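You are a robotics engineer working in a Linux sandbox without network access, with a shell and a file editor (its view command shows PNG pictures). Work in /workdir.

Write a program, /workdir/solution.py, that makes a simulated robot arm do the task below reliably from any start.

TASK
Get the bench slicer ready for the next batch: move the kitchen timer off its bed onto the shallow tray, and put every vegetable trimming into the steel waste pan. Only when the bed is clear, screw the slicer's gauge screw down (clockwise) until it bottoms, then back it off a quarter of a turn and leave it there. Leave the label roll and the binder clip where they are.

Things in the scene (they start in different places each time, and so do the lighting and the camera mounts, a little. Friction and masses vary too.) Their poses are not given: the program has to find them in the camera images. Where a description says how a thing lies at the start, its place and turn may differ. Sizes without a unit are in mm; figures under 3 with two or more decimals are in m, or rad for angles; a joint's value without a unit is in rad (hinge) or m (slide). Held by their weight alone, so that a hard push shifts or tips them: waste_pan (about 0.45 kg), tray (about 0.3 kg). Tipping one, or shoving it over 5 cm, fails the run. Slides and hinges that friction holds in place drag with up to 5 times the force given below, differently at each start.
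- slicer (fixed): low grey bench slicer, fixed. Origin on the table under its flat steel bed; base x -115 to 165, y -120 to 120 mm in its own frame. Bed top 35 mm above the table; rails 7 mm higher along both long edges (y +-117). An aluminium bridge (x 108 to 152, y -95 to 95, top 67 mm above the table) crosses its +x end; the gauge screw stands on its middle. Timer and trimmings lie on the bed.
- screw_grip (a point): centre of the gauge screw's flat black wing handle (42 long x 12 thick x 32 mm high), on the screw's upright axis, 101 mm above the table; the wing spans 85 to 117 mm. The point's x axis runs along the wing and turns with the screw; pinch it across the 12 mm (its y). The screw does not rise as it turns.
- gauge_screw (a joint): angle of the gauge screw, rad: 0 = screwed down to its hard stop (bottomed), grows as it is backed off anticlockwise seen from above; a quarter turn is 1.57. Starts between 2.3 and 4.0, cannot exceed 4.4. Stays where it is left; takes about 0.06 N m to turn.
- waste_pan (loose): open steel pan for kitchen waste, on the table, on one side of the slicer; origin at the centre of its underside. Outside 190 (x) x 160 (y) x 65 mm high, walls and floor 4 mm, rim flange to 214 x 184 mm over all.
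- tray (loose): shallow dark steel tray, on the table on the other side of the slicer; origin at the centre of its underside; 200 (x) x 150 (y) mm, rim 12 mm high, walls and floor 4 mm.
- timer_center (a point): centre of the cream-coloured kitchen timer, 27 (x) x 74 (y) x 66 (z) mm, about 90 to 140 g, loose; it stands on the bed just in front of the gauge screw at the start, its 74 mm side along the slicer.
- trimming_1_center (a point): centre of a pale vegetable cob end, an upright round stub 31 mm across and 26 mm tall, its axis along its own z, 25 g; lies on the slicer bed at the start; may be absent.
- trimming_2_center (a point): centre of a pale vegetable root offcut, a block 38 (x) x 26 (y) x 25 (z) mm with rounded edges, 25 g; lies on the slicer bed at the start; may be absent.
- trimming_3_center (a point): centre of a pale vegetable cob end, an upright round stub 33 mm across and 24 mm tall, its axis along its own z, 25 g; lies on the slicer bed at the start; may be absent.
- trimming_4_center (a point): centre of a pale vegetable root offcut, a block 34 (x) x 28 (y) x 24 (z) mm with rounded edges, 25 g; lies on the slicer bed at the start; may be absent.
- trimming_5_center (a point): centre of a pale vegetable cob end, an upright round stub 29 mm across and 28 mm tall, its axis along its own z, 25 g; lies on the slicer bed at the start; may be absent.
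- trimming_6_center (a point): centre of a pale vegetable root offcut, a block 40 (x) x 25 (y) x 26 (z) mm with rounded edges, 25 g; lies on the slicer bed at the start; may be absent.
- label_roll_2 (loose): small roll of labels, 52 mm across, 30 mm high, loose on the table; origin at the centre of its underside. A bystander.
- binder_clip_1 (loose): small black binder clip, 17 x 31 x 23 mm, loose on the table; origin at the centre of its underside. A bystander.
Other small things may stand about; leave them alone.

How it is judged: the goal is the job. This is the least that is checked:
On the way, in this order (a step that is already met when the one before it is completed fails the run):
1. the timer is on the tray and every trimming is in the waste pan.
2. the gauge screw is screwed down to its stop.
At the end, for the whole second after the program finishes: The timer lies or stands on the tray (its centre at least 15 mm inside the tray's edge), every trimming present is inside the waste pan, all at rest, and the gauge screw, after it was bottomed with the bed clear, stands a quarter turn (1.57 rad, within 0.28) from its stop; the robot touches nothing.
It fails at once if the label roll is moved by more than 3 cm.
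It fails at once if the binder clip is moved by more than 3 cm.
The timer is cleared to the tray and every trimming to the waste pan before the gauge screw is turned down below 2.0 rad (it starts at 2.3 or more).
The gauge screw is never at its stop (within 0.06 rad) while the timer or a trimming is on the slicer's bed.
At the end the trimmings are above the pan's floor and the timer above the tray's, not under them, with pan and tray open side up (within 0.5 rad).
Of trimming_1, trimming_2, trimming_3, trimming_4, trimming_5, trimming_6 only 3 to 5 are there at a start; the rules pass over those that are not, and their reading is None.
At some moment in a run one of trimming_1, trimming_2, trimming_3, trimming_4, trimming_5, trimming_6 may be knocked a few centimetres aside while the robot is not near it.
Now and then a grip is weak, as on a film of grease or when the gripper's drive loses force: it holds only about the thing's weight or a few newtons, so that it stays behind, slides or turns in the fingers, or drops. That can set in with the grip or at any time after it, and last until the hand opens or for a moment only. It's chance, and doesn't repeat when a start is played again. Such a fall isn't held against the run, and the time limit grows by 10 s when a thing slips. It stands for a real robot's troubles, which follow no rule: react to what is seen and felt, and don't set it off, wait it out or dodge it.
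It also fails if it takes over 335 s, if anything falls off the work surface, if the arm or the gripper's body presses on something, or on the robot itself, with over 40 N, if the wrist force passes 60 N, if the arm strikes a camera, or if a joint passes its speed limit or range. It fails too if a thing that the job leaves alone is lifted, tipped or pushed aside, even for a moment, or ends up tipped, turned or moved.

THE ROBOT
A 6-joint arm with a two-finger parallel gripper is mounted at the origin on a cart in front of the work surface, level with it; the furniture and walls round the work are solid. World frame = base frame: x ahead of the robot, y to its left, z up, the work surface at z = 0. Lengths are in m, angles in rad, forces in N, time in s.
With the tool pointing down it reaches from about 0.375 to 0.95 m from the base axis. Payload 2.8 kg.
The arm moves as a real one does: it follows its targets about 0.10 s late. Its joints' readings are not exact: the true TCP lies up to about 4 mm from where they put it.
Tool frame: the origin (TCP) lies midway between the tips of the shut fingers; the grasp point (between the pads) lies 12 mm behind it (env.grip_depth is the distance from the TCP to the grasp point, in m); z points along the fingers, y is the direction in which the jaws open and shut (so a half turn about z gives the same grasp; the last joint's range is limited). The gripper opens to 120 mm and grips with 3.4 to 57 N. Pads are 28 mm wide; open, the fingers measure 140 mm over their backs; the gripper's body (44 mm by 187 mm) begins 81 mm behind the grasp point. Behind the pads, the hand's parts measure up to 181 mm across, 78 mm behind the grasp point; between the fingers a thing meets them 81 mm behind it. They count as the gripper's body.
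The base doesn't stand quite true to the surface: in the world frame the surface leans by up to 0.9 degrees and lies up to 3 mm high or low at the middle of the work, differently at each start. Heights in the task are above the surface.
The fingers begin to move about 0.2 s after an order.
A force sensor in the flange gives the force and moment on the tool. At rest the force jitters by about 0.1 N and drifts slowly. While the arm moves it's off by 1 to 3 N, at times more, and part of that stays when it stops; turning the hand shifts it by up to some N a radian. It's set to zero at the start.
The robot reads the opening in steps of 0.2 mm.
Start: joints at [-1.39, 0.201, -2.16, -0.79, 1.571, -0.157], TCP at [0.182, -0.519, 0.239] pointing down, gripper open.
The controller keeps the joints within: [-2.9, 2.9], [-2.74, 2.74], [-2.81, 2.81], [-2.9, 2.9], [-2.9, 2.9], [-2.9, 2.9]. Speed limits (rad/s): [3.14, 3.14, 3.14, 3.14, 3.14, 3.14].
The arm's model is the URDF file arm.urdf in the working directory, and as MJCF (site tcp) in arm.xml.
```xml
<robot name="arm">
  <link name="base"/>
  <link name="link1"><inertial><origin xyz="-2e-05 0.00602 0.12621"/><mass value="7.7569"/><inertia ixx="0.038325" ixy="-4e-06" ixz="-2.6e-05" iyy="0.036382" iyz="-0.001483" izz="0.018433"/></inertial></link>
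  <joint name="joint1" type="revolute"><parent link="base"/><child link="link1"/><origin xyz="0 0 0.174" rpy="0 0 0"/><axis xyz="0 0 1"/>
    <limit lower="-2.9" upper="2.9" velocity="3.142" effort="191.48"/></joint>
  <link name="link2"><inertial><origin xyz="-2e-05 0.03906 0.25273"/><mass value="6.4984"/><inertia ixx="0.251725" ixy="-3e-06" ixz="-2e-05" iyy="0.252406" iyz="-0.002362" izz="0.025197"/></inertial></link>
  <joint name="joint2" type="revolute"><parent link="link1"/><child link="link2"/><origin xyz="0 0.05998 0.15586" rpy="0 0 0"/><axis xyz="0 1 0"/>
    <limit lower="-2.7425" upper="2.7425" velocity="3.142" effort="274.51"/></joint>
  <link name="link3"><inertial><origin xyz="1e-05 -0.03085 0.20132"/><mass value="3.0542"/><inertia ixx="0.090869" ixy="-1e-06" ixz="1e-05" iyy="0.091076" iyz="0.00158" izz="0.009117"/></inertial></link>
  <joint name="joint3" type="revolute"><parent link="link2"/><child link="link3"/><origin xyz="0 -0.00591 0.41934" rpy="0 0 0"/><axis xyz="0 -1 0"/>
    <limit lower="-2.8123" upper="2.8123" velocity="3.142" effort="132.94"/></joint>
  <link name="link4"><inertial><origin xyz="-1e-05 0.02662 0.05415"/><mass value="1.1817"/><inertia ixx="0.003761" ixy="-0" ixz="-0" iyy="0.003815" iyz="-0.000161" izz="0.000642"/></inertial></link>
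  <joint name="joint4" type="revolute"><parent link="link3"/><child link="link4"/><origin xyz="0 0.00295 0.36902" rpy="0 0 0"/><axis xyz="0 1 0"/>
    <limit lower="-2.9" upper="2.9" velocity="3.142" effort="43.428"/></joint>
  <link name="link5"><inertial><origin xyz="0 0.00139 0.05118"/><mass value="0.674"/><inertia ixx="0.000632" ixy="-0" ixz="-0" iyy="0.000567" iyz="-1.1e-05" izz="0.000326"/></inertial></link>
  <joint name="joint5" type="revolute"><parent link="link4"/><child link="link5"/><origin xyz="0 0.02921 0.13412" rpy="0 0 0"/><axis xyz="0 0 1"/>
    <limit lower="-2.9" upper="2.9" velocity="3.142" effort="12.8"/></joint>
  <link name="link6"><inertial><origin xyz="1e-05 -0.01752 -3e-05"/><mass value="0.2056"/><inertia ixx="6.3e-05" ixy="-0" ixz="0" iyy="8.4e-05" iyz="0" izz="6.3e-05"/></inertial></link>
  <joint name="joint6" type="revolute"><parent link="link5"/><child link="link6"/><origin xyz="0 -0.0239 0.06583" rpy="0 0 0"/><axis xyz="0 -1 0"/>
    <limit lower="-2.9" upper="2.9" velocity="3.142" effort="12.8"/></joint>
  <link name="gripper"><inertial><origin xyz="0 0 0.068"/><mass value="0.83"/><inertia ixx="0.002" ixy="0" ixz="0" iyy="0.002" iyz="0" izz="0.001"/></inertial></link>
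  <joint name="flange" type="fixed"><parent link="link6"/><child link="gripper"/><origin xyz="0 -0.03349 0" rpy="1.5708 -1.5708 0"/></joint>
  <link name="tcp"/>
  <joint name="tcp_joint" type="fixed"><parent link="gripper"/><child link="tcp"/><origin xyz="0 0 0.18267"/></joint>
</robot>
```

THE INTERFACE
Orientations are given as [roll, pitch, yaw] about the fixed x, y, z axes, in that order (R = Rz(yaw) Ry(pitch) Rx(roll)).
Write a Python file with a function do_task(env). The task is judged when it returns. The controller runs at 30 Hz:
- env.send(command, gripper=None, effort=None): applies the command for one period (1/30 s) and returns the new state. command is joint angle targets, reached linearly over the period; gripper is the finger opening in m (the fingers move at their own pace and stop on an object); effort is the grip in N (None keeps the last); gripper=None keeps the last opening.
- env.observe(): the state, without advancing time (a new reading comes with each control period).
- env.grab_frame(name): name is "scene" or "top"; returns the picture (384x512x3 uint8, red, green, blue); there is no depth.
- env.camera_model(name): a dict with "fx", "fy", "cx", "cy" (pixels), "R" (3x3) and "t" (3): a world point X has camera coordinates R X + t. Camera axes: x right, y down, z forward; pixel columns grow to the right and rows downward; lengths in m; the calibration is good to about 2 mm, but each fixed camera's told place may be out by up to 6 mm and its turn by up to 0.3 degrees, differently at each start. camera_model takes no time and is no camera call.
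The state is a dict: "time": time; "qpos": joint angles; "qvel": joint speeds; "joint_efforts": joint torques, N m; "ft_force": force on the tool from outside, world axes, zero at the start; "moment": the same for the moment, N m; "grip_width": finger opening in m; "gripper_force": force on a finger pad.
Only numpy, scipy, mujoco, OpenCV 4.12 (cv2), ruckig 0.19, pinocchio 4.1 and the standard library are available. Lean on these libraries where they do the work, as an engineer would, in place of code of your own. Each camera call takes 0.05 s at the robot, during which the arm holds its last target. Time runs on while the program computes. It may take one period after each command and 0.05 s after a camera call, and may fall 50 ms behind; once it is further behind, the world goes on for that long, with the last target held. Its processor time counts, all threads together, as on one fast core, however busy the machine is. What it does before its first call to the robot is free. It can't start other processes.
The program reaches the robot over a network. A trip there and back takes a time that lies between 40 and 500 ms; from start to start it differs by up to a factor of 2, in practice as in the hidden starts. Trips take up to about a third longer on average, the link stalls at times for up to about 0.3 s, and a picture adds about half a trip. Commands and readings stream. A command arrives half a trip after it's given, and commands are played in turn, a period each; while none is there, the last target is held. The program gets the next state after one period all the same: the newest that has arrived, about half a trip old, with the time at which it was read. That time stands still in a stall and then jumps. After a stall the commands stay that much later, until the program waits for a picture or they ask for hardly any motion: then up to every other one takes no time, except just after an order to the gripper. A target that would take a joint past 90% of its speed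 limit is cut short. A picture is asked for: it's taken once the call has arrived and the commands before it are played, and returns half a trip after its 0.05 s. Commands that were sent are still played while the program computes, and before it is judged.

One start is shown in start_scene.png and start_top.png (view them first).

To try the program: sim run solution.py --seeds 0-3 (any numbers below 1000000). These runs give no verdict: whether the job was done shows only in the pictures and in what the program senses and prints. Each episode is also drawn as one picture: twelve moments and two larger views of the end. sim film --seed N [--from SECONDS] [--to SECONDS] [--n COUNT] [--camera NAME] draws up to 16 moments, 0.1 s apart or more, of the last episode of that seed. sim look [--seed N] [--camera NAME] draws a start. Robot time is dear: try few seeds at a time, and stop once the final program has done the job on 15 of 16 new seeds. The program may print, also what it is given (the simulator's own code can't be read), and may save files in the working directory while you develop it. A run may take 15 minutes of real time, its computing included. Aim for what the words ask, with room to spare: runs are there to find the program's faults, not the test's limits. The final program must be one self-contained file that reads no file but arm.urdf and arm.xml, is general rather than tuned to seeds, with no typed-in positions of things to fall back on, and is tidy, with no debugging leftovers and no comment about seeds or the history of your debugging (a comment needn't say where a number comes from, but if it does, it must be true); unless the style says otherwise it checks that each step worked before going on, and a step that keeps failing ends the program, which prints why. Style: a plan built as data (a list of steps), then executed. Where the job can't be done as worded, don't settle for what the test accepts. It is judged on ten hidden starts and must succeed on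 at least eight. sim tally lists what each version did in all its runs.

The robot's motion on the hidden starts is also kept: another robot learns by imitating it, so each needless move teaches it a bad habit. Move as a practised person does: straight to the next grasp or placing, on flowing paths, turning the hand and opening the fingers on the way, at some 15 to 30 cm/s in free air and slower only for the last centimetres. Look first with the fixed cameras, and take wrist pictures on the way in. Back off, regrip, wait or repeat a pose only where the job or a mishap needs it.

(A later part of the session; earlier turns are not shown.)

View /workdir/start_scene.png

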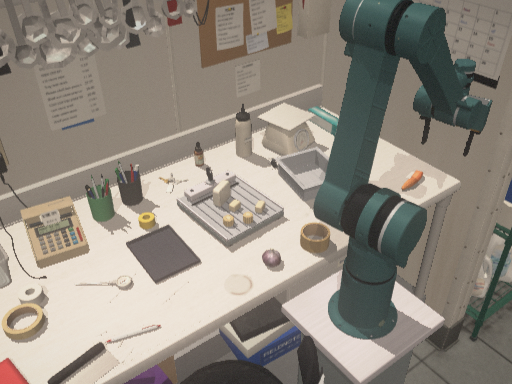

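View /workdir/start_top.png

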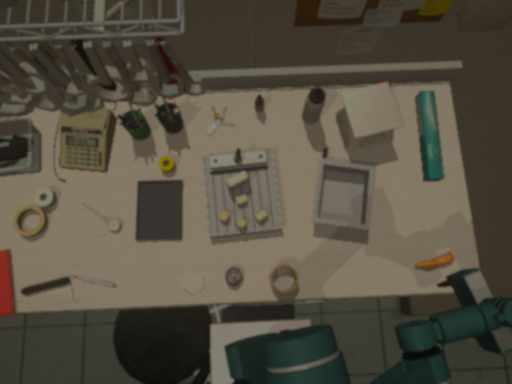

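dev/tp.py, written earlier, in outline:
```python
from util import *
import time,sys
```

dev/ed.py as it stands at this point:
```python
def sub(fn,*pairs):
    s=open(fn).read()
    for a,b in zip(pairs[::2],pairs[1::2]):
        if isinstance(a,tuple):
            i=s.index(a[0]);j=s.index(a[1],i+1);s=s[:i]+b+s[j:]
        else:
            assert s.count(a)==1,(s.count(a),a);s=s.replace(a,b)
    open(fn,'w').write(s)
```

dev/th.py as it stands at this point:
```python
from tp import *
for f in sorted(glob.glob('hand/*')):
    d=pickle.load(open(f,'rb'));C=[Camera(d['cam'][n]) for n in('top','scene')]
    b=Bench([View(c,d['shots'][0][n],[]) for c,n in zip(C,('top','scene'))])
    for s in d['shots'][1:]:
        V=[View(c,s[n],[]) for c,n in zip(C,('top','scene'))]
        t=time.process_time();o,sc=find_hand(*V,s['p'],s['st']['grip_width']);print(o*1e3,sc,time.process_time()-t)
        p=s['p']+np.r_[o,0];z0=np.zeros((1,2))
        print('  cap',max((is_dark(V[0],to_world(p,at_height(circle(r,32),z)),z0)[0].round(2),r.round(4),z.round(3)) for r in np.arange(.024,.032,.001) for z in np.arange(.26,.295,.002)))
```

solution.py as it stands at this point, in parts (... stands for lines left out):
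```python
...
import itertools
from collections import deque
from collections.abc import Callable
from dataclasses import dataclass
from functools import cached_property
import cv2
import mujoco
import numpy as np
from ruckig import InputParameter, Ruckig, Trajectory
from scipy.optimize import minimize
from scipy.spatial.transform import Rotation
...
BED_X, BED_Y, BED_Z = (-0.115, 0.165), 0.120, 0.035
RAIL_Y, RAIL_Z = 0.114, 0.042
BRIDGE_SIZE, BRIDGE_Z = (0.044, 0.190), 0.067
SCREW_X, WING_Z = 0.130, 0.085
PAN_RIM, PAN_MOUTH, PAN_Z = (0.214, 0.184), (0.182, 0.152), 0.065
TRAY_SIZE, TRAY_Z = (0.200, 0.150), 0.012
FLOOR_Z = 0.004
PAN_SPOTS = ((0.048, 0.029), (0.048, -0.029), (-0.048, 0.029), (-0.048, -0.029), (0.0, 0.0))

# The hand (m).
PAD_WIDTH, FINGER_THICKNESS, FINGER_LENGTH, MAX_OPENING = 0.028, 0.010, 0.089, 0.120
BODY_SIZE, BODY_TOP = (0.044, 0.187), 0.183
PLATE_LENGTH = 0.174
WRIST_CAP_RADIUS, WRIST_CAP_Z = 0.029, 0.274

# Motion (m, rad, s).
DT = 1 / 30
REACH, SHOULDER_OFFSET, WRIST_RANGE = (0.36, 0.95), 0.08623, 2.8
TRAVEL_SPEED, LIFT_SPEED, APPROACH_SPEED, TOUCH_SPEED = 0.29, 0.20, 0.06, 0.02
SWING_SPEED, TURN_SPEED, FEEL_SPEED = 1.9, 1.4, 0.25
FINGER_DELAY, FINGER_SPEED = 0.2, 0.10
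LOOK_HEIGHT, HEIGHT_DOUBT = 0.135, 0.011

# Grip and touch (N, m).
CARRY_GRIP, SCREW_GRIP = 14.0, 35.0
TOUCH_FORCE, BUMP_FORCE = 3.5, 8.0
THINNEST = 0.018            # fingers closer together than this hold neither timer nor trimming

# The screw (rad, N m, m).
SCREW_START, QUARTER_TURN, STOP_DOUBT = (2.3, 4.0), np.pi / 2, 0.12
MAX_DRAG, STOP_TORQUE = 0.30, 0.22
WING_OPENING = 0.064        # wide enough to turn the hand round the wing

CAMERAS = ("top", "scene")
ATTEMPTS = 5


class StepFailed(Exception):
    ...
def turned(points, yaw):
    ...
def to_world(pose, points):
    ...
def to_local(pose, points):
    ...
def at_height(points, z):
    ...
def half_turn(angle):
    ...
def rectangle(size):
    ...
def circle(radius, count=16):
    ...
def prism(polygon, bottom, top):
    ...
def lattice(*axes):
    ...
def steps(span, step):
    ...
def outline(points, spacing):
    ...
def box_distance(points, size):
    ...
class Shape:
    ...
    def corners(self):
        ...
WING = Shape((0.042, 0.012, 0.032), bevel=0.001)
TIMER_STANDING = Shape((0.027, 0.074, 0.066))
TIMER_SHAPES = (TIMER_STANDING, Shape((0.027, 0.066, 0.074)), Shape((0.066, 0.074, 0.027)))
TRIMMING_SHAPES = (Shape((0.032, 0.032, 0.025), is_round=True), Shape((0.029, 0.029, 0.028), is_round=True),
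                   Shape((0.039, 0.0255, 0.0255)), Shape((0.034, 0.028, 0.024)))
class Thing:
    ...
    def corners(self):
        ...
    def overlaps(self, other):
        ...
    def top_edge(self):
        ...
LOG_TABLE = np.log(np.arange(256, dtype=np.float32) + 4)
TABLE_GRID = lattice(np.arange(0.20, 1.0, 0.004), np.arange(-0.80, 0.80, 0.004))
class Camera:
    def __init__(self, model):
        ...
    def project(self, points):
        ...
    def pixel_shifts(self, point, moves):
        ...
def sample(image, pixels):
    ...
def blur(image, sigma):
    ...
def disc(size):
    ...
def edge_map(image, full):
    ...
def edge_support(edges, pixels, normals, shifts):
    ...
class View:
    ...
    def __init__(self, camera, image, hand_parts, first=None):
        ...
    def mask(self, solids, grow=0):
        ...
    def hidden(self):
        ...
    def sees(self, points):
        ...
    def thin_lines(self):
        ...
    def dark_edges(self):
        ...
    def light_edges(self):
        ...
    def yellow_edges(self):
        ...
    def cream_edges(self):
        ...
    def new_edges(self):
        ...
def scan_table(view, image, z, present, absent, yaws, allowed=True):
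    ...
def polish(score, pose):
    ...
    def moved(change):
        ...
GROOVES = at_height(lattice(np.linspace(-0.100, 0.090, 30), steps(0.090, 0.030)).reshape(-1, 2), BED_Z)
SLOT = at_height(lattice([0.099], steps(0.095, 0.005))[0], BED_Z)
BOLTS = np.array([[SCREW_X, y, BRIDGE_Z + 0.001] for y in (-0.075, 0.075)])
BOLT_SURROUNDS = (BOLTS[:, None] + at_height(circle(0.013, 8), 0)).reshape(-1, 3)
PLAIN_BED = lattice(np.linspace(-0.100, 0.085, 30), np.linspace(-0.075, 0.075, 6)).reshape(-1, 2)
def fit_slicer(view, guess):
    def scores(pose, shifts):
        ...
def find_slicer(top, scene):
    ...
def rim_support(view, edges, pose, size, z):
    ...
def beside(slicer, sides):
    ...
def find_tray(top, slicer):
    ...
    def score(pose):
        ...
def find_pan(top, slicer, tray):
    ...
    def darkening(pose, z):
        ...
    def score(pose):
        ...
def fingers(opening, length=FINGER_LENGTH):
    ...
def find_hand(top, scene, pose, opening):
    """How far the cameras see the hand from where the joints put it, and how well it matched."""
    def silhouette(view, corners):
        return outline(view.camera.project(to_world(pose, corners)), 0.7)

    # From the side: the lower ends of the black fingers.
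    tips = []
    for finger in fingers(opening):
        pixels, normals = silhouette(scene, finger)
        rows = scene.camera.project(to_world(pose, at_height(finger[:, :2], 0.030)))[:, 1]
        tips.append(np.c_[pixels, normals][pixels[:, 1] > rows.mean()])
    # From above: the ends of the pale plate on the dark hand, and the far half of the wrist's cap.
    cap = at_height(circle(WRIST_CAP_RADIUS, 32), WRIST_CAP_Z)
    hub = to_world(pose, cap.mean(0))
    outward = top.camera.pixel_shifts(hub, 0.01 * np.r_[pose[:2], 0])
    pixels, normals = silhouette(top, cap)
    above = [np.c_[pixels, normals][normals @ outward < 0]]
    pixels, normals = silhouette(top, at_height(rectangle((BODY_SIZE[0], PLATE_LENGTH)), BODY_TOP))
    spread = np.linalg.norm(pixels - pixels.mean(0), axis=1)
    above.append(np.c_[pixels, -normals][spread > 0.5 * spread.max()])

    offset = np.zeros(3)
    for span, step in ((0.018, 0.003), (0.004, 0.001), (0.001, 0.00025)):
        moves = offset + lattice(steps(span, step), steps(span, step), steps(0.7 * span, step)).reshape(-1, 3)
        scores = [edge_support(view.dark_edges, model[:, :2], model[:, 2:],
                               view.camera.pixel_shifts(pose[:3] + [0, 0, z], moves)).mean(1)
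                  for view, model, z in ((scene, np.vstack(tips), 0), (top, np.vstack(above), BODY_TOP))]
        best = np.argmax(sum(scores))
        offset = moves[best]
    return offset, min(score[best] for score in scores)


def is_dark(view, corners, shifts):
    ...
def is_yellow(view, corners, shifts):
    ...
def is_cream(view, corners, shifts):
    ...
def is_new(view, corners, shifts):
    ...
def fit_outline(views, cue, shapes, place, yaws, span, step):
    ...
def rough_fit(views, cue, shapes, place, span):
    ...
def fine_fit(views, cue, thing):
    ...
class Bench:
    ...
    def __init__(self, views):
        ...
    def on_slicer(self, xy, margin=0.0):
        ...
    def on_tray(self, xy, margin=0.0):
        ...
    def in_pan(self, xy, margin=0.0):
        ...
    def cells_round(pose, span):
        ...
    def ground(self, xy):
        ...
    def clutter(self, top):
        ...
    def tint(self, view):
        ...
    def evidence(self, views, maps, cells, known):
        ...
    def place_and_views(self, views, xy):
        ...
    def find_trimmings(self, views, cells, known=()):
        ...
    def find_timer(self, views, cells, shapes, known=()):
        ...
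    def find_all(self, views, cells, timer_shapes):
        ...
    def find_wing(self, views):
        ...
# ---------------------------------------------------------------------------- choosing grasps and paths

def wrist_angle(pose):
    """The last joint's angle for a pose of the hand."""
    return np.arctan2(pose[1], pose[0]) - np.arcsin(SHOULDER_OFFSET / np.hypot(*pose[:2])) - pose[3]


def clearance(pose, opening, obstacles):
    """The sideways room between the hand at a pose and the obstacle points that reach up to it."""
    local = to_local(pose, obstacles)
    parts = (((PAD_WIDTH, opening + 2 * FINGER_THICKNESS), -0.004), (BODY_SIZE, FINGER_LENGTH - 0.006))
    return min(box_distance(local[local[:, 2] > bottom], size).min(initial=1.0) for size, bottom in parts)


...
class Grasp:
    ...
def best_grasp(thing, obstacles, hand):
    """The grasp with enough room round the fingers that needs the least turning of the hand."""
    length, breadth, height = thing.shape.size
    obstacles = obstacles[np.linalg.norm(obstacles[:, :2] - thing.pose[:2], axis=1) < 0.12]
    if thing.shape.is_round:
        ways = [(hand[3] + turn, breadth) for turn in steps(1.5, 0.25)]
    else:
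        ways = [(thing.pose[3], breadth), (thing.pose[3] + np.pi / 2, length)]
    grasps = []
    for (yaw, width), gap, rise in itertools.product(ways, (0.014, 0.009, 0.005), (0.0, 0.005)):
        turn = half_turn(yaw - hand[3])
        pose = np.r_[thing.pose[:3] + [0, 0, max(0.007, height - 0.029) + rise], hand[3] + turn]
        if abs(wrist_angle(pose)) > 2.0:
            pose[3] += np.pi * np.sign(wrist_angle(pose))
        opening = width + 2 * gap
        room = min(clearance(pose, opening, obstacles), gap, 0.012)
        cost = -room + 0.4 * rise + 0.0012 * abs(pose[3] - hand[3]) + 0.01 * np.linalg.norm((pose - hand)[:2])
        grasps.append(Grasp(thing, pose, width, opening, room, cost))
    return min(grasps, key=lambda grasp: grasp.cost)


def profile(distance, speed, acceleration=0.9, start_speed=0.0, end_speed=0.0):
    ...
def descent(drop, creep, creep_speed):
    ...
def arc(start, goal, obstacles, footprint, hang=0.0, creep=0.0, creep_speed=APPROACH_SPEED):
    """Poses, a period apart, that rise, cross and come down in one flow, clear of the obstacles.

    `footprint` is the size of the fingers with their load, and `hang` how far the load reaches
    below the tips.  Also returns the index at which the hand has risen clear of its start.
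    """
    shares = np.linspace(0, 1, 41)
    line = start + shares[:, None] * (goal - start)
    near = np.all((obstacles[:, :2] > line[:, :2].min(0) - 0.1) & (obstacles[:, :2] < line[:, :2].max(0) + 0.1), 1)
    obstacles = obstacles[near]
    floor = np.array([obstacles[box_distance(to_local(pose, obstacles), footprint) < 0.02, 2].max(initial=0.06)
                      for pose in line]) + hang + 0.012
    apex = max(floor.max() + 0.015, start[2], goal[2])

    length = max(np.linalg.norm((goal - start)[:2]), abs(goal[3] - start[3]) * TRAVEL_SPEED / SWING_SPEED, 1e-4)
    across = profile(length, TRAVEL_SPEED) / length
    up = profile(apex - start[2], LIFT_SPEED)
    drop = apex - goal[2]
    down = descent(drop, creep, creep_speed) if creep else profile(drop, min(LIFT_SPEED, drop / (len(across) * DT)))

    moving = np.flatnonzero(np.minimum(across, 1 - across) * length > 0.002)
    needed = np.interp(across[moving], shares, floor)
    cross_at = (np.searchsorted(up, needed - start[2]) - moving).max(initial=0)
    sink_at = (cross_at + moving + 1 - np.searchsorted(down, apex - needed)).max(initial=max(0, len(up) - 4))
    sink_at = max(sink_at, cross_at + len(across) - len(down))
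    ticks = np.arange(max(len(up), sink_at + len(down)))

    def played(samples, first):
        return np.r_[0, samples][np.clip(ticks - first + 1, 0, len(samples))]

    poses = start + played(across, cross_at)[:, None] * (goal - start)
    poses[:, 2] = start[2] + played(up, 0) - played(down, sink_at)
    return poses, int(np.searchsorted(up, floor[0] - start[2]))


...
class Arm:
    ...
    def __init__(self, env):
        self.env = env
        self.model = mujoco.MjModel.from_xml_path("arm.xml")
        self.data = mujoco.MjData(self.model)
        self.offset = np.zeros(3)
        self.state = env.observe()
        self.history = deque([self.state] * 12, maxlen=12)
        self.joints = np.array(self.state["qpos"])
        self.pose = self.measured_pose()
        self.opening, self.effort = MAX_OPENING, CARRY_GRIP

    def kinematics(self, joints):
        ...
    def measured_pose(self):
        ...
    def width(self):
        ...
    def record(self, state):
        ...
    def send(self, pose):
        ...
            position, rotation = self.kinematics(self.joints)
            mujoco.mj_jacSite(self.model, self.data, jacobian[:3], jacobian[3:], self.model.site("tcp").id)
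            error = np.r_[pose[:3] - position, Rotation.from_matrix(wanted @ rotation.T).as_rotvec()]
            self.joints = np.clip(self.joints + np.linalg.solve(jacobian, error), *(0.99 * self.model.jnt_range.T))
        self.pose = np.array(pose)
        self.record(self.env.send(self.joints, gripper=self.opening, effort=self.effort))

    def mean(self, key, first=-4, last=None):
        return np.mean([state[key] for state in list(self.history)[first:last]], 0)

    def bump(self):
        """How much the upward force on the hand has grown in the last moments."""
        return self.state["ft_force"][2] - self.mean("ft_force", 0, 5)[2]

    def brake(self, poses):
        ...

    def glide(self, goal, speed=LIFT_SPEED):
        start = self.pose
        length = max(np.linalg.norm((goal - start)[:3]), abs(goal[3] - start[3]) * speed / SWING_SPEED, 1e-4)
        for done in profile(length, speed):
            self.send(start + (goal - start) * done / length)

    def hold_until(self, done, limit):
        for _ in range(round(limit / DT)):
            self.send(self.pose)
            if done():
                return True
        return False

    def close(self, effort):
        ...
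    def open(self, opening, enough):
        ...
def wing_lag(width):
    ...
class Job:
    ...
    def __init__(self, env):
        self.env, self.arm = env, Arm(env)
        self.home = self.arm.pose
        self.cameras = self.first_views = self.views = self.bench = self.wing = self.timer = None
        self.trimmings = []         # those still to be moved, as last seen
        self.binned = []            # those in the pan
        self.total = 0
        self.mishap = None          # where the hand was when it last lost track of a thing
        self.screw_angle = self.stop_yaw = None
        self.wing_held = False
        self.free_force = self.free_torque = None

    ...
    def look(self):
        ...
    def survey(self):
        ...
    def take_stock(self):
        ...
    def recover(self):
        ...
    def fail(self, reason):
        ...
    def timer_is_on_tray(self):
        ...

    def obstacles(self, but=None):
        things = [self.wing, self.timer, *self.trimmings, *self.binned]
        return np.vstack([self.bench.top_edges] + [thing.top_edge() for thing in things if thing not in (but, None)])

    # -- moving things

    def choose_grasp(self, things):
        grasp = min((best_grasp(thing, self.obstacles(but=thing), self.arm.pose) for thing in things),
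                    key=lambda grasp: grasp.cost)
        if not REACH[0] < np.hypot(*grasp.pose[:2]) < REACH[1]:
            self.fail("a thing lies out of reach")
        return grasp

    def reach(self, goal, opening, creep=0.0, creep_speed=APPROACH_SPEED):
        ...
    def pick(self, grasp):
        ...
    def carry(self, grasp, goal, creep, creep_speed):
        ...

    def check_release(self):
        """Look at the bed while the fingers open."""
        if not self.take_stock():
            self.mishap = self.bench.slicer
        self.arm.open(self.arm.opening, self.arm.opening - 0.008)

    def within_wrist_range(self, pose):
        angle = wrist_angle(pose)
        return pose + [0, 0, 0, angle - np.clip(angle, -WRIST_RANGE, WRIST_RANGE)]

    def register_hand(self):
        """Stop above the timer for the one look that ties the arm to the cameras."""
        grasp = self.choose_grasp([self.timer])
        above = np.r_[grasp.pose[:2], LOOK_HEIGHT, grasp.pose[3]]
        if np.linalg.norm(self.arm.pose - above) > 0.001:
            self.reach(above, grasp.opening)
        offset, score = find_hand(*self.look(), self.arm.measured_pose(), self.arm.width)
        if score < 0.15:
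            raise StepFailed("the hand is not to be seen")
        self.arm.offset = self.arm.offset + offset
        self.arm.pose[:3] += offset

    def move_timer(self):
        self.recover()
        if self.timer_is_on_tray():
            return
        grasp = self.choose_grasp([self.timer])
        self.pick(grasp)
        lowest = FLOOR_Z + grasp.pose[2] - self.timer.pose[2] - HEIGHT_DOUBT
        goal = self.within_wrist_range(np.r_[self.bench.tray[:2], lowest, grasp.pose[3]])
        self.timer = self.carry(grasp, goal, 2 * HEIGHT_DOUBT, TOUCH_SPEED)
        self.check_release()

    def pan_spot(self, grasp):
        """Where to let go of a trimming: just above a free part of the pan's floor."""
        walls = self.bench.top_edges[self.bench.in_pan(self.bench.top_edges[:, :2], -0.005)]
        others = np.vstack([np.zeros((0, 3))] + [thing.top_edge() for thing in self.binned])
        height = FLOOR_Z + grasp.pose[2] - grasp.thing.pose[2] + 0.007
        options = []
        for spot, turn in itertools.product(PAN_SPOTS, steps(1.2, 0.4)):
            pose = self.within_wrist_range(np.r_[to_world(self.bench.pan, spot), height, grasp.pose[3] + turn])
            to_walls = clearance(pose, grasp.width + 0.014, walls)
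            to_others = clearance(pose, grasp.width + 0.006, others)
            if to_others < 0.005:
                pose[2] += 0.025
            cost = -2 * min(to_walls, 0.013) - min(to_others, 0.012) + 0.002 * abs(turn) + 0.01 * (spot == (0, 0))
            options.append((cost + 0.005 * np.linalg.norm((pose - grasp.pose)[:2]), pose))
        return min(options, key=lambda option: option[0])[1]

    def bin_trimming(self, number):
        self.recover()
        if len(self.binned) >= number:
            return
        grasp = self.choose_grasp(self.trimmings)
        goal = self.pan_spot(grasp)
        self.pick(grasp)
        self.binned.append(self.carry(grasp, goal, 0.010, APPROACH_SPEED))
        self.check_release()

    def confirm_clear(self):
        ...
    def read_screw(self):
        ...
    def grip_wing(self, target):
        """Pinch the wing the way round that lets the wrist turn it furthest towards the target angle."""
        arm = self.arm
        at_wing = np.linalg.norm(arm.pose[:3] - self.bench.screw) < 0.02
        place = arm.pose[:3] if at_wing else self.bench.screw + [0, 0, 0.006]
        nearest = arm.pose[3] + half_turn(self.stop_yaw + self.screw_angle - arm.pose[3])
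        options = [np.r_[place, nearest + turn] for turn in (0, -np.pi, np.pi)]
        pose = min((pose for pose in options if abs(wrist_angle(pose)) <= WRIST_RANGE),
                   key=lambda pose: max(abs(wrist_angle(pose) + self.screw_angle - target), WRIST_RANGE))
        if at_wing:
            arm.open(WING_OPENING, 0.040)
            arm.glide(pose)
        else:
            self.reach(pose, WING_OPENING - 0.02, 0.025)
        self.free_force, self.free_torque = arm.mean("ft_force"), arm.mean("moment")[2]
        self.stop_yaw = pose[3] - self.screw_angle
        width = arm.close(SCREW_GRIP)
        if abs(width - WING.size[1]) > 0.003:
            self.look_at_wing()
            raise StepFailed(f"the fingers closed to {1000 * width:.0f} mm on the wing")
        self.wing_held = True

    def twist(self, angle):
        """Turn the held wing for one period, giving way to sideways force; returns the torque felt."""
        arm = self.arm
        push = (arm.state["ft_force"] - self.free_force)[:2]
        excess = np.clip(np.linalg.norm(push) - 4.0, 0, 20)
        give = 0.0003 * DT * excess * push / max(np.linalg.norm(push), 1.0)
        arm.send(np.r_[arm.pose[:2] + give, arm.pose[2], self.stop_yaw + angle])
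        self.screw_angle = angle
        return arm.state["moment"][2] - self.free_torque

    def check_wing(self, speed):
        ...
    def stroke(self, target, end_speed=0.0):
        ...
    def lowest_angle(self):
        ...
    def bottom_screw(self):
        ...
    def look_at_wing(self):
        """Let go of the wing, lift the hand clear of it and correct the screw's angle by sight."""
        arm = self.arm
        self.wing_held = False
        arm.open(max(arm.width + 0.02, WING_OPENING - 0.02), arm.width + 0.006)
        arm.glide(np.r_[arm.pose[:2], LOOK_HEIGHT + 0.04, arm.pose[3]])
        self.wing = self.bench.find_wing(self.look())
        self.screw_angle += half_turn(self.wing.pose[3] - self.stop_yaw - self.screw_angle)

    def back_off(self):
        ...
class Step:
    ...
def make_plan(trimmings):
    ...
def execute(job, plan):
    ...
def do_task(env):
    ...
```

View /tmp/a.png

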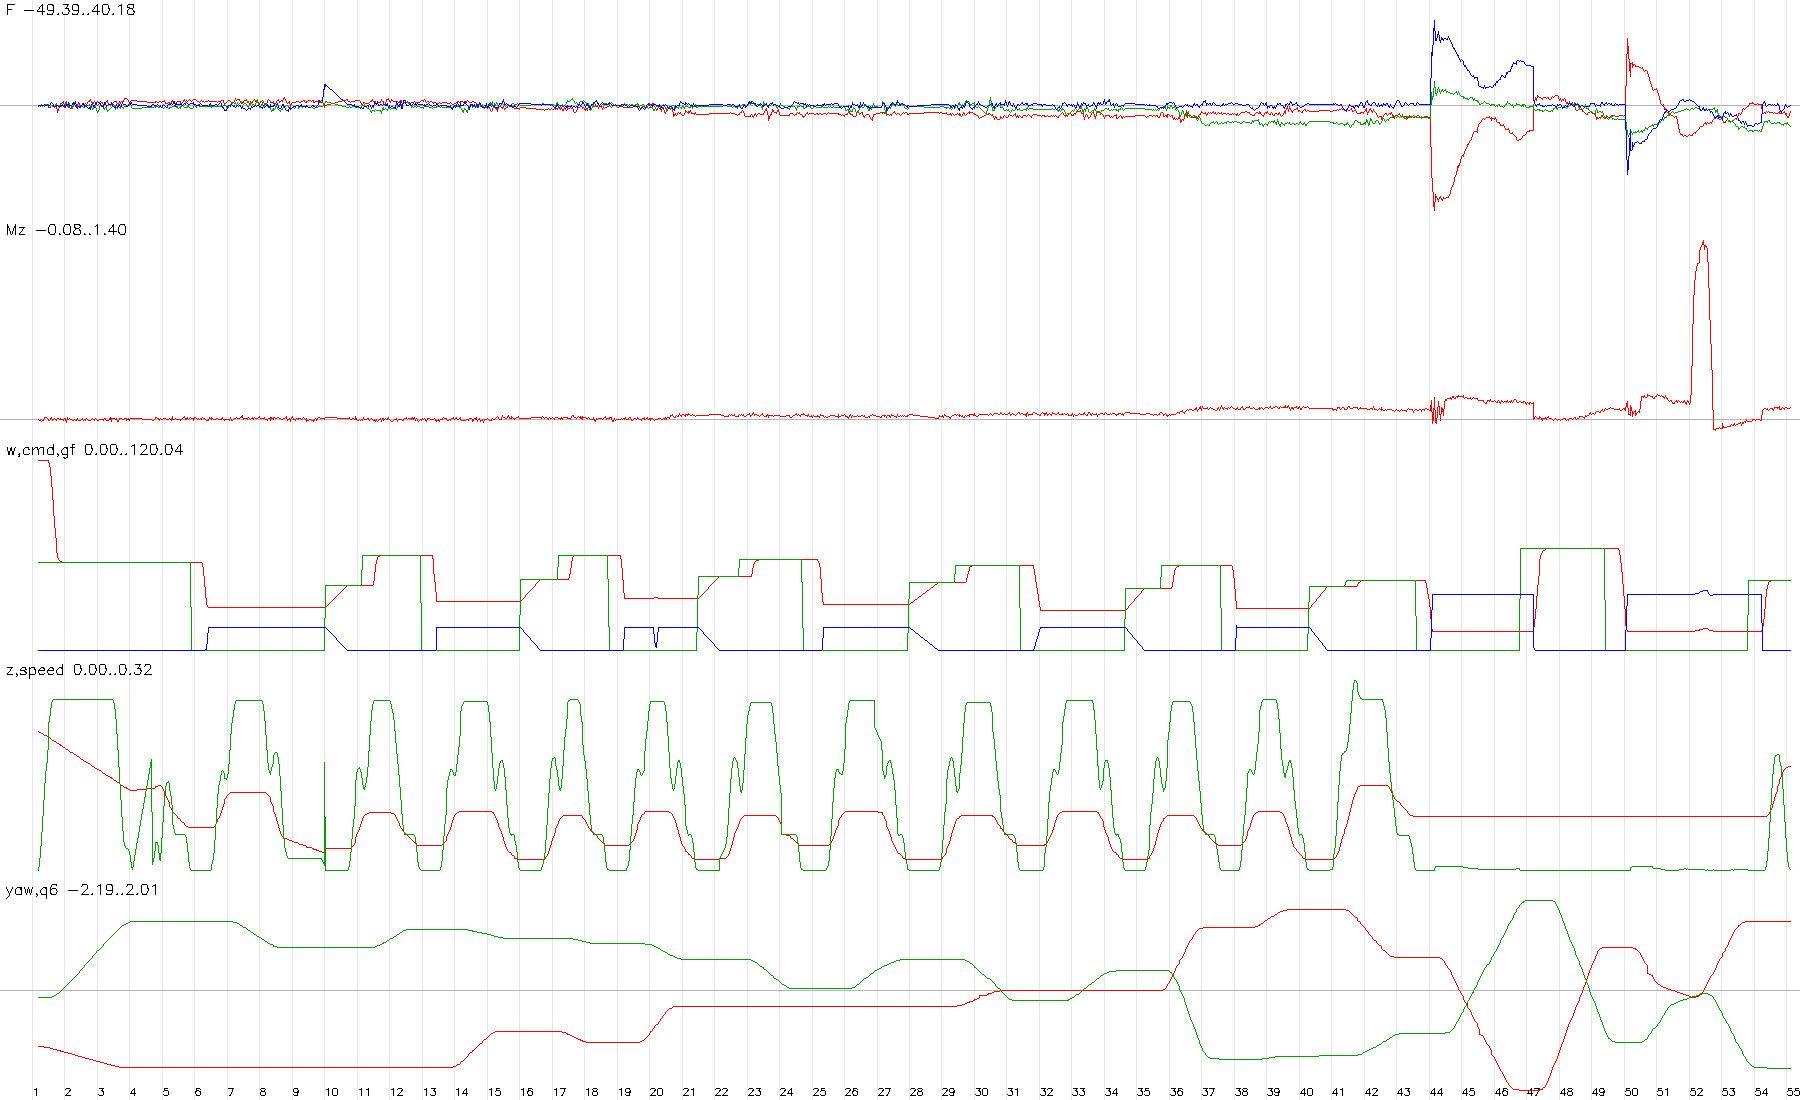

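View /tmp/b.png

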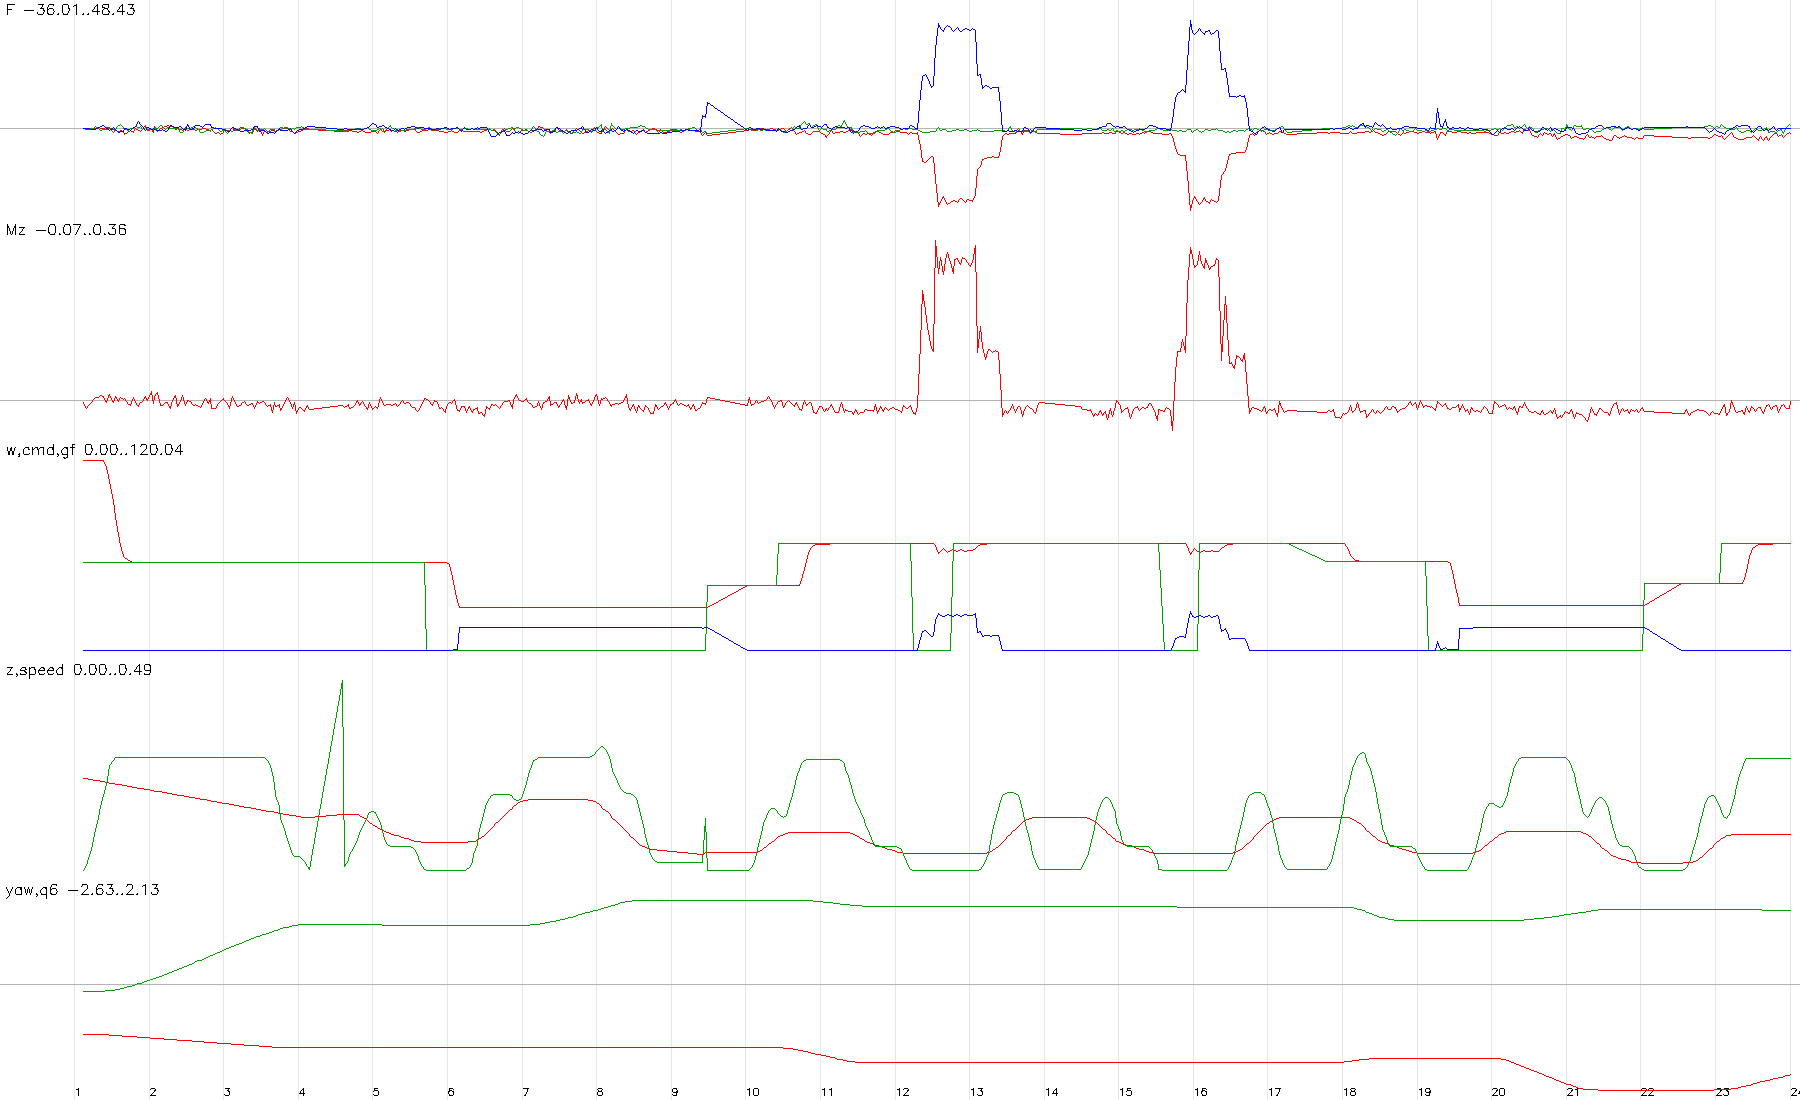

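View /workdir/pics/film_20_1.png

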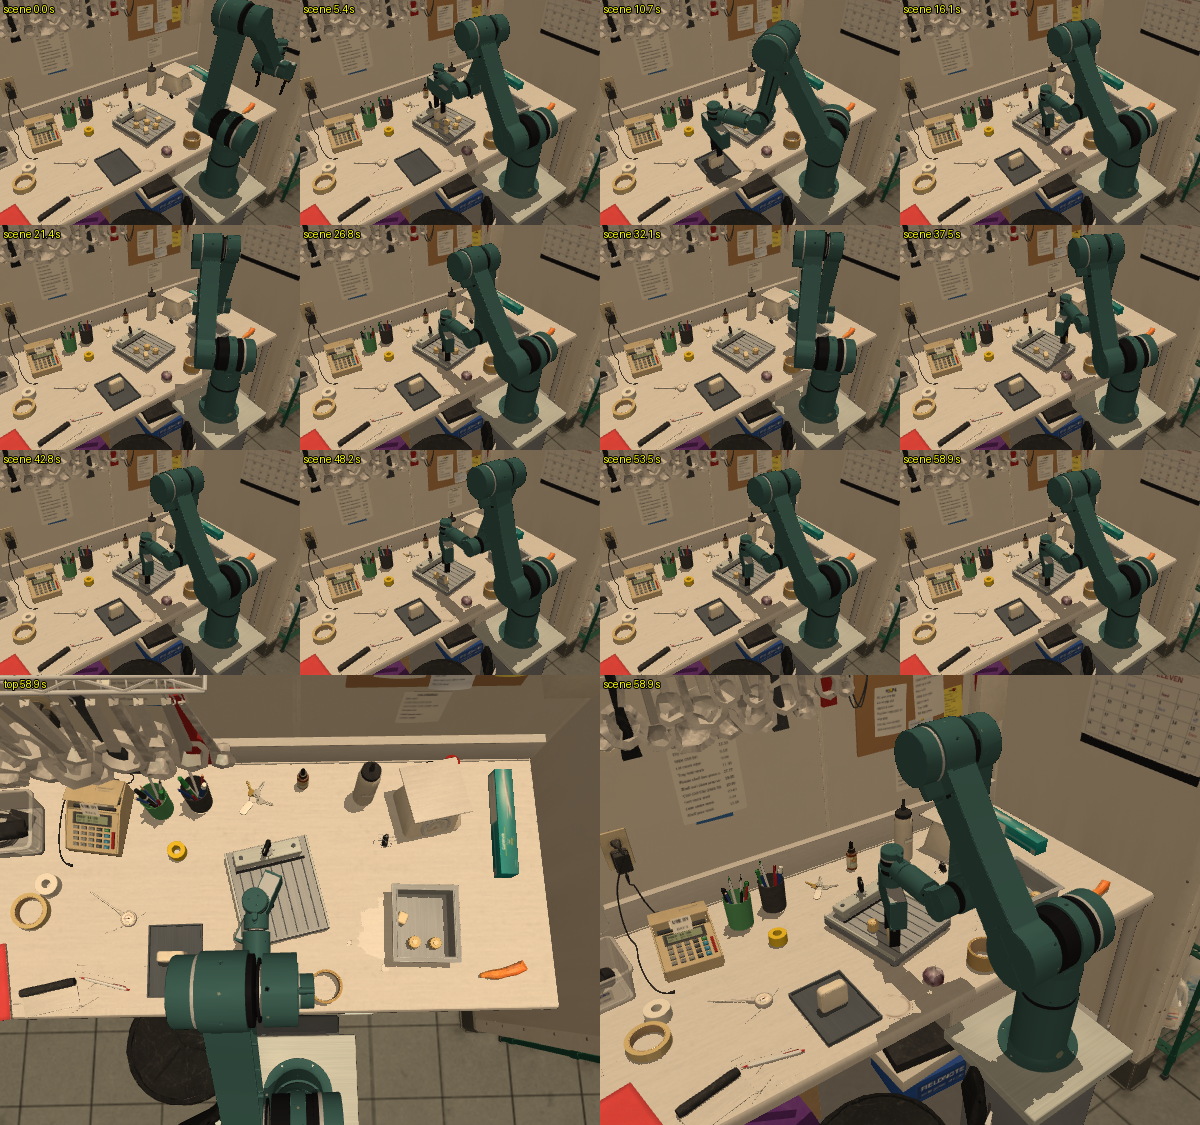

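```bash
cd /workdir/dev; cat > th2.py <<'E'
from tp import *
A=[];B=[]
for h in sys.argv[1:]:
    d=pickle.load(open('data/%s.pkl'%h,'rb'));C=[Camera(d['cam'][n]) for n in CAMERAS];S=d['shots']
    b=Bench([View(c,s[1],[]) for c,s in zip(C,S)])
    V=[View(c,s[1],[]) for c,s in zip(C,S[2:])];p=S[3][2];w=S[3][3]['grip_width']
    o,sc=find_hand(*V,p,w);print(h,p.round(3),o*1e3,sc,S[2][3]['qvel'].round(2),(S[2][3]['qpos']-S[3][3]['qpos']).round(4));p=p+np.r_[o,0]
    for v,s,P,out in((V[0],S[2],[at_height(circle(WRIST_CAP_RADIUS),WRIST_CAP_Z),at_height(rectangle((.044,PLATE_LENGTH)),BODY_TOP)],A),(V[1],S[3],fingers(w)+[at_height(rectangle((.044,PLATE_LENGTH)),BODY_TOP)],B)):
        u,v_=v.camera.project(p[:3]+[0,0,.12]).astype(int)
        out.append(draw(cv2.convertScaleAbs(s[1],alpha=1.6),v.camera,[to_world(p,x) for x in P],7 if len(sys.argv)<4 else 5,np.array([u-45,v_-45,u+45,v_+45])))
mont(A+B,len(A),'/tmp/a.png')
E
python3 th2.py 526f57 9c66df
```

View /tmp/a.png

```text
526f57 [ 0.605 -0.009  0.135 -1.691] [-3.    4.75  2.75] 0.16379485340232783 [-0.    0.    0.01 -0.02 -0.    0.  ] [-0.001  -0.0006 -0.0011  0.0018  0.     -0.0001]
9c66df [ 0.586  0.056  0.135 -1.571] [-8.5  11.75  7.25] 0.17937646241357894 [ 0.    0.01  0.01 -0.02 -0.    0.  ] [ 0.     -0.0001 -0.0017  0.0023  0.     -0.0001]
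```

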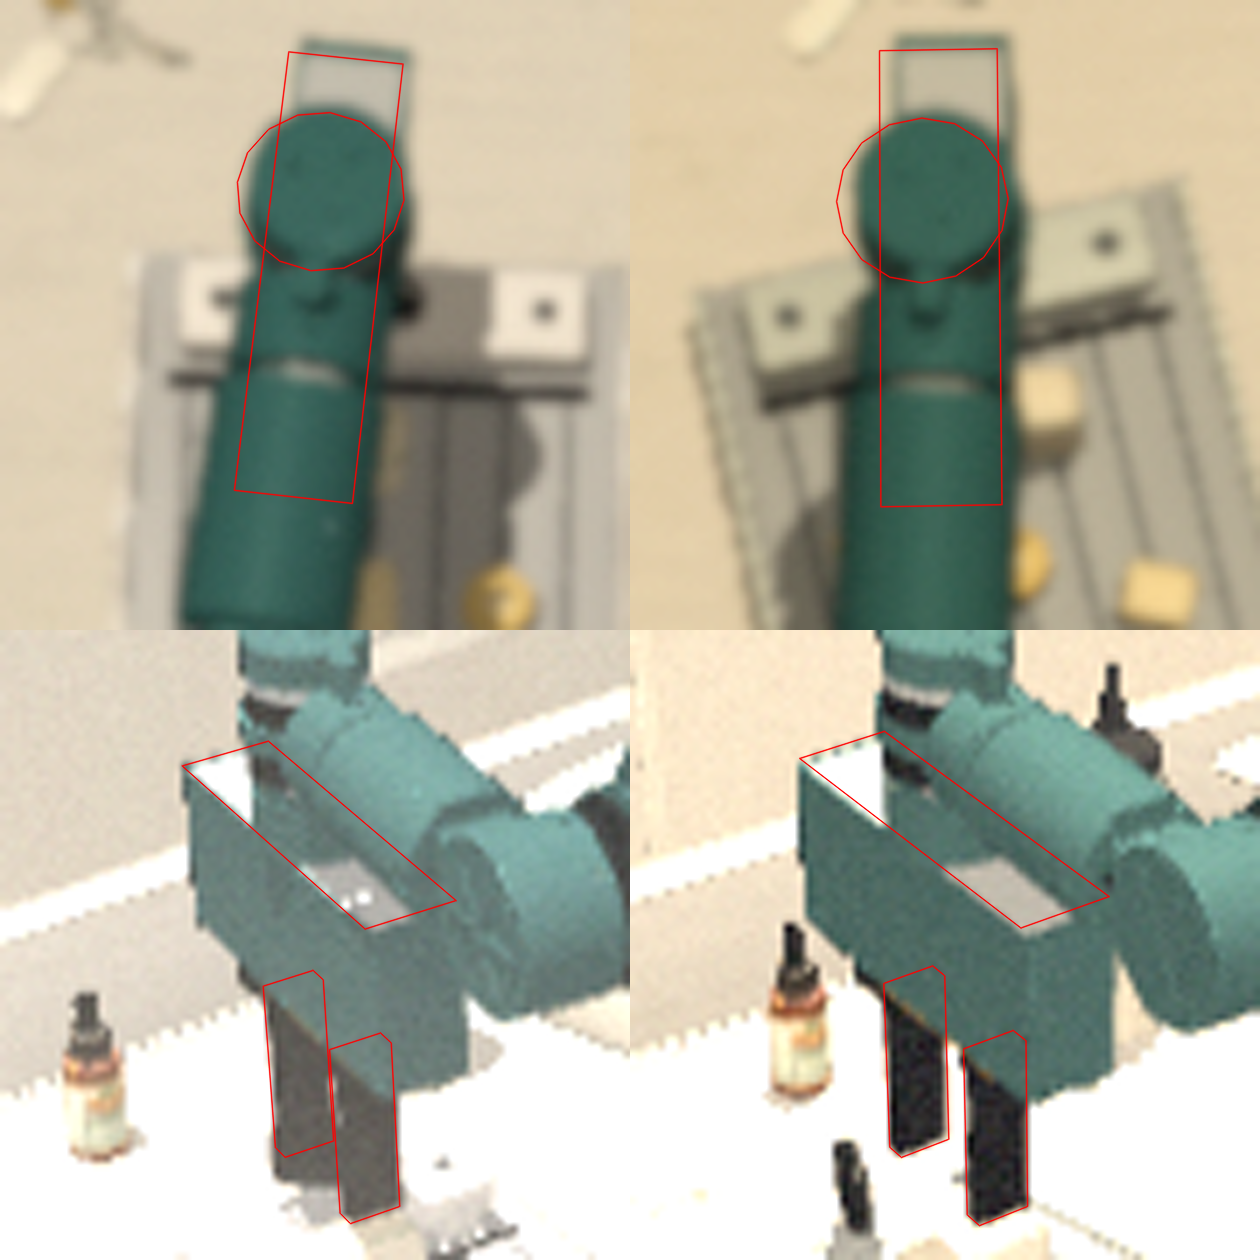

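```bash
cd /workdir/dev; python3 - <<'E'
from ed import sub
sub('../solution.py',"0.029, 0.274","0.027, 0.278",
("    # From above: the ends","    offset = np.zeros(3)\n    for span"),'''    # From above: the far edge of the wrist's cap, and the ends and near edge of the hand's pale top.
    outward = top.camera.pixel_shifts(pose[:3], turned([0.01, 0, 0], pose[3]))
    outward /= np.linalg.norm(outward)
    pixels, normals = silhouette(top, at_height(circle(WRIST_CAP_RADIUS, 32), WRIST_CAP_Z))
    above = [np.c_[pixels, normals][normals @ outward < -0.7]]
    pixels, normals = silhouette(top, at_height(rectangle((BODY_SIZE[0], PLATE_LENGTH)), BODY_TOP))
    spread = np.linalg.norm(pixels - pixels.mean(0), axis=1)
    above.append(np.c_[pixels, -normals][(spread > 0.55 * spread.max()) & (normals @ outward > -0.7)])
    pixels, normals = silhouette(top, prism(rectangle(BODY_SIZE), 0.120, BODY_TOP))
    above.append(np.c_[pixels, normals][np.abs(normals @ outward) < 0.5])

''',
'''    apex = max(floor.max() + 0.015, start[2], goal[2])
''','''    apex = max(start[2], goal[2])
    if apex < floor.max():
        apex = floor.max() + 0.015
''',
("    def hold_until","    def open("),'''    def give_way(self):
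        """The present pose, shifted a little to ease the force that has built up since the fingers shut."""
        push = self.state["ft_force"] - self.free_force
        size = np.linalg.norm(push)
        return self.pose + np.r_[GIVE * DT * np.clip(size - 5.0, 0, 25) * push / max(size, 1.0), 0]

    def hold_until(self, done, limit, yielding=False):
        for _ in range(round(limit / DT)):
            self.send(self.give_way() if yielding else self.pose)
            if done():
                return True
        return False

    def close(self, effort):
        """Shut the fingers and return the opening at which they come to rest."""
        before = self.width
        self.free_force, self.free_torque = self.mean("ft_force"), self.mean("moment")[2]
        self.opening, self.effort = 0.0, effort
        self.hold_until(lambda: self.width < before - 0.006
                        and abs(self.width - self.history[-3]["grip_width"]) < 0.0005, 1.5, yielding=True)
        return self.width

''',"key, first=-4, last=None):\n        return np.mean([state[key] for state in list(self.history)[first:last]], 0)",
"key, oldest=None):\n        return np.mean([state[key] for state in list(self.history)[:oldest]], 0)",'self.mean("ft_force", 0, 5)','self.mean("ft_force", oldest=5)',
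'''        self.free_force = self.free_torque = None
''','',"MAX_OPENING, CARRY_GRIP\n","MAX_OPENING, CARRY_GRIP\n        self.free_force, self.free_torque = np.zeros(3), 0.0\n",
'''        self.free_force, self.free_torque = arm.mean("ft_force"), arm.mean("moment")[2]
''','',
'''        width = arm.close(SCREW_GRIP)
        if abs(width - WING.size[1]) > 0.003:
''','''        arm.close(CENTRING_GRIP)
        for effort in np.linspace(CENTRING_GRIP, SCREW_GRIP, 60):
            if arm.width < WING.size[1] + 0.0015:
                break
            arm.effort = effort
            arm.send(arm.give_way())
        arm.effort, width = SCREW_GRIP, arm.width
        if abs(width - WING.size[1]) > 0.003:
''',
('        push = (arm.state["ft_force"]','        self.screw_angle = angle'),'        arm.send(np.r_[arm.give_way()[:3], self.stop_yaw + angle])\n',
'[2] - self.free_torque','[2] - arm.free_torque',
"CARRY_GRIP, SCREW_GRIP = 14.0, 35.0","CARRY_GRIP, CENTRING_GRIP, SCREW_GRIP = 14.0, 9.0, 20.0\nGIVE = 0.0002               # m/s that the hand yields per newton",
"0.30, 0.22","0.30, 0.17","FINGER_SPEED = 0.2, 0.10","FINGER_SPEED = 0.2, 0.18","max(0.007, height","max(0.008, height",
"((0.048, 0.029), (0.048, -0.029), (-0.048, 0.029), (-0.048, -0.029),","((0.045, 0.027), (0.045, -0.027), (-0.045, 0.027), (-0.045, -0.027),",
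"min(to_walls, 0.013) - min(to_others, 0.012) + 0.002 * abs(turn)","min(to_walls, 0.010) - min(to_others, 0.008) + 0.003 * abs(turn)",
("    def choose_grasp","        if not REACH"),'''    def choose_grasp(self, things, hand):
        grasp = min((best_grasp(thing, self.obstacles(but=thing), hand) for thing in things),
                    key=lambda grasp: grasp.cost)
''',
("    def within_wrist_range","        if np.linalg.norm(self.arm.pose - above)"),'''    def register_hand(self):
        """Stop above the timer, the hand across the arm where both cameras see it, and tie the arm to them."""
        grasp = self.choose_grasp([self.timer], with_wrist_within(self.timer.pose, 0.0))
        above = with_wrist_within(np.r_[grasp.pose[:2], LOOK_HEIGHT, grasp.pose[3]], 0.55)
''',"score < 0.15","score < 0.2",
"grasp = self.choose_grasp([self.timer])","grasp = self.choose_grasp([self.timer], self.arm.pose)","choose_grasp(self.trimmings)","choose_grasp(self.trimmings, self.arm.pose)",
"goal = self.within_wrist_range","goal = with_wrist_within","pose = self.within_wrist_range","pose = with_wrist_within",
"def clearance(",'''def with_wrist_within(pose, limit=WRIST_RANGE):
    angle = wrist_angle(pose)
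    return pose + [0, 0, 0, angle - np.clip(angle, -limit, limit)]


def clearance(''',"= 0.135, 0.011","= 0.140, 0.010","LOOK_HEIGHT + 0.04","LOOK_HEIGHT + 0.035")
E
python3 th.py | grep -v cap; cd ..; cat solution.py dev/wrap.txt > dev/rec.py; sim run dev/rec.py --seeds 0-3
```

```text
[-3.25  3.5   0.5 ] 0.6832862611623338 0.014677395999999954
[-4.5   6.    1.25] 0.3266860775909521 0.013362164999999981
[-1.75  1.75 -3.  ] 0.6845119570845655 0.014017185999999793
[0.25 0.75 7.  ] 0.6474292409098105 0.01894702799999992
[-0.25  2.    8.75] 0.2834221915822294 0.019426237000000013
[ 0.75 -1.5   2.75] 0.5963069825928012 0.020529737999999575
seed 0: ran (57.6 s, 1.08 s of it while the program computed)
  peaks (forces smoothed over 0.04 s; joint_speed as a share of its limit): {'wrist_N': 43.32, 'joint_speed': 0.6}
  printed:
    4.6 n 5 offset [-1.   2.3  1.8]
    6.2 w74/74 r12 dz7; 13.3 w29/29 r12 dz-0; 18.9 w33/32 r12 dz-0; 26.0 w26/26 r12 dz-0; 32.1 w40/39 r12 dz0; 38.6 w31/32 r12 dz0;
    41.6 screw 3.93 52.7 stop -0.003 give [-2.6  0.8]
    Done: timer on the tray, 5 trimmings in the pan, screw at 1.66 rad.
    ID 526f57
seed 1: ran (56.84 s, 1.08 s of it while the program computed)
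  peaks (forces smoothed over 0.04 s; joint_speed as a share of its limit): {'wrist_N': 32.63, 'joint_speed': 0.6}
  printed:
    4.6 n 5 offset [-3.5  8.5  1.8]
    put trimming 2 in the waste pan: the thing slipped out of the fingers
    6.1 w75/74 r12 dz13; 12.3 w40/39 r12 dz-0; 18.7 w33/32 r12 22.9 w33/32 r12 dz-0; 29.1 w28/28 r12 dz0; 35.4 w31/32 r12 dz-0; 42.3 w29/29 r12 dz17;
    45.6 screw 2.53 52.2 stop -0.012 give [1.5 0.4]
    Done: timer on the tray, 5 trimmings in the pan, screw at 1.62 rad.
    ID 9c66df
seed 2: ran (55.1 s, 1.0 s of it while the program computed)
  peaks (forces smoothed over 0.04 s; joint_speed as a share of its limit): {'wrist_N': 31.72, 'joint_speed': 0.48}
  printed:
    4.5 n 5 offset [0.8 7.2 2.5]
    6.1 w75/74 r12 dz13; 12.3 w31/32 r12 dz-0; 19.2 w29/29 r12 dz-0; 25.4 w38/34 r12 dz-0; 32.3 w41/39 r12 dz-0; 39.6 w33/32 r12 dz0;
    43.1 screw 2.71 50.3 stop -0.003 give [-2.4  0.3]
    Done: timer on the tray, 5 trimmings in the pan, screw at 1.66 rad.
    ID d0a78c
seed 3: ran (55.73 s, 1.03 s of it while the program computed)
  peaks (forces smoothed over 0.04 s; joint_speed as a share of its limit): {'wrist_N': 40.13, 'joint_speed': 0.6}
  printed:
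    4.4 n 4 offset [0.2 0.  6. ]
    put trimming 1 in the waste pan: the thing slipped out of the fingers
    5.9 w74/74 r12 dz11; 12.2 w26/26 r12 16.4 w26/28 r12 dz-0; 22.8 w33/32 r12 dz0; 29.0 w34/34 r12 dz-0; 36.0 w31/32 r12 dz-0;
    39.6 screw 3.71 51.0 stop -0.001 give [-3.8  0.1]
    Done: timer on the tray, 4 trimmings in the pan, screw at 1.70 rad.
    ID 893ebb
seed 0 drawn, picture: /workdir/pics/film_24_0.png
seed 1 drawn, picture: /workdir/pics/film_24_1.png
seed 2 drawn, picture: /workdir/pics/film_24_2.png
seed 3 drawn, picture: /workdir/pics/film_24_3.png
4 run
```

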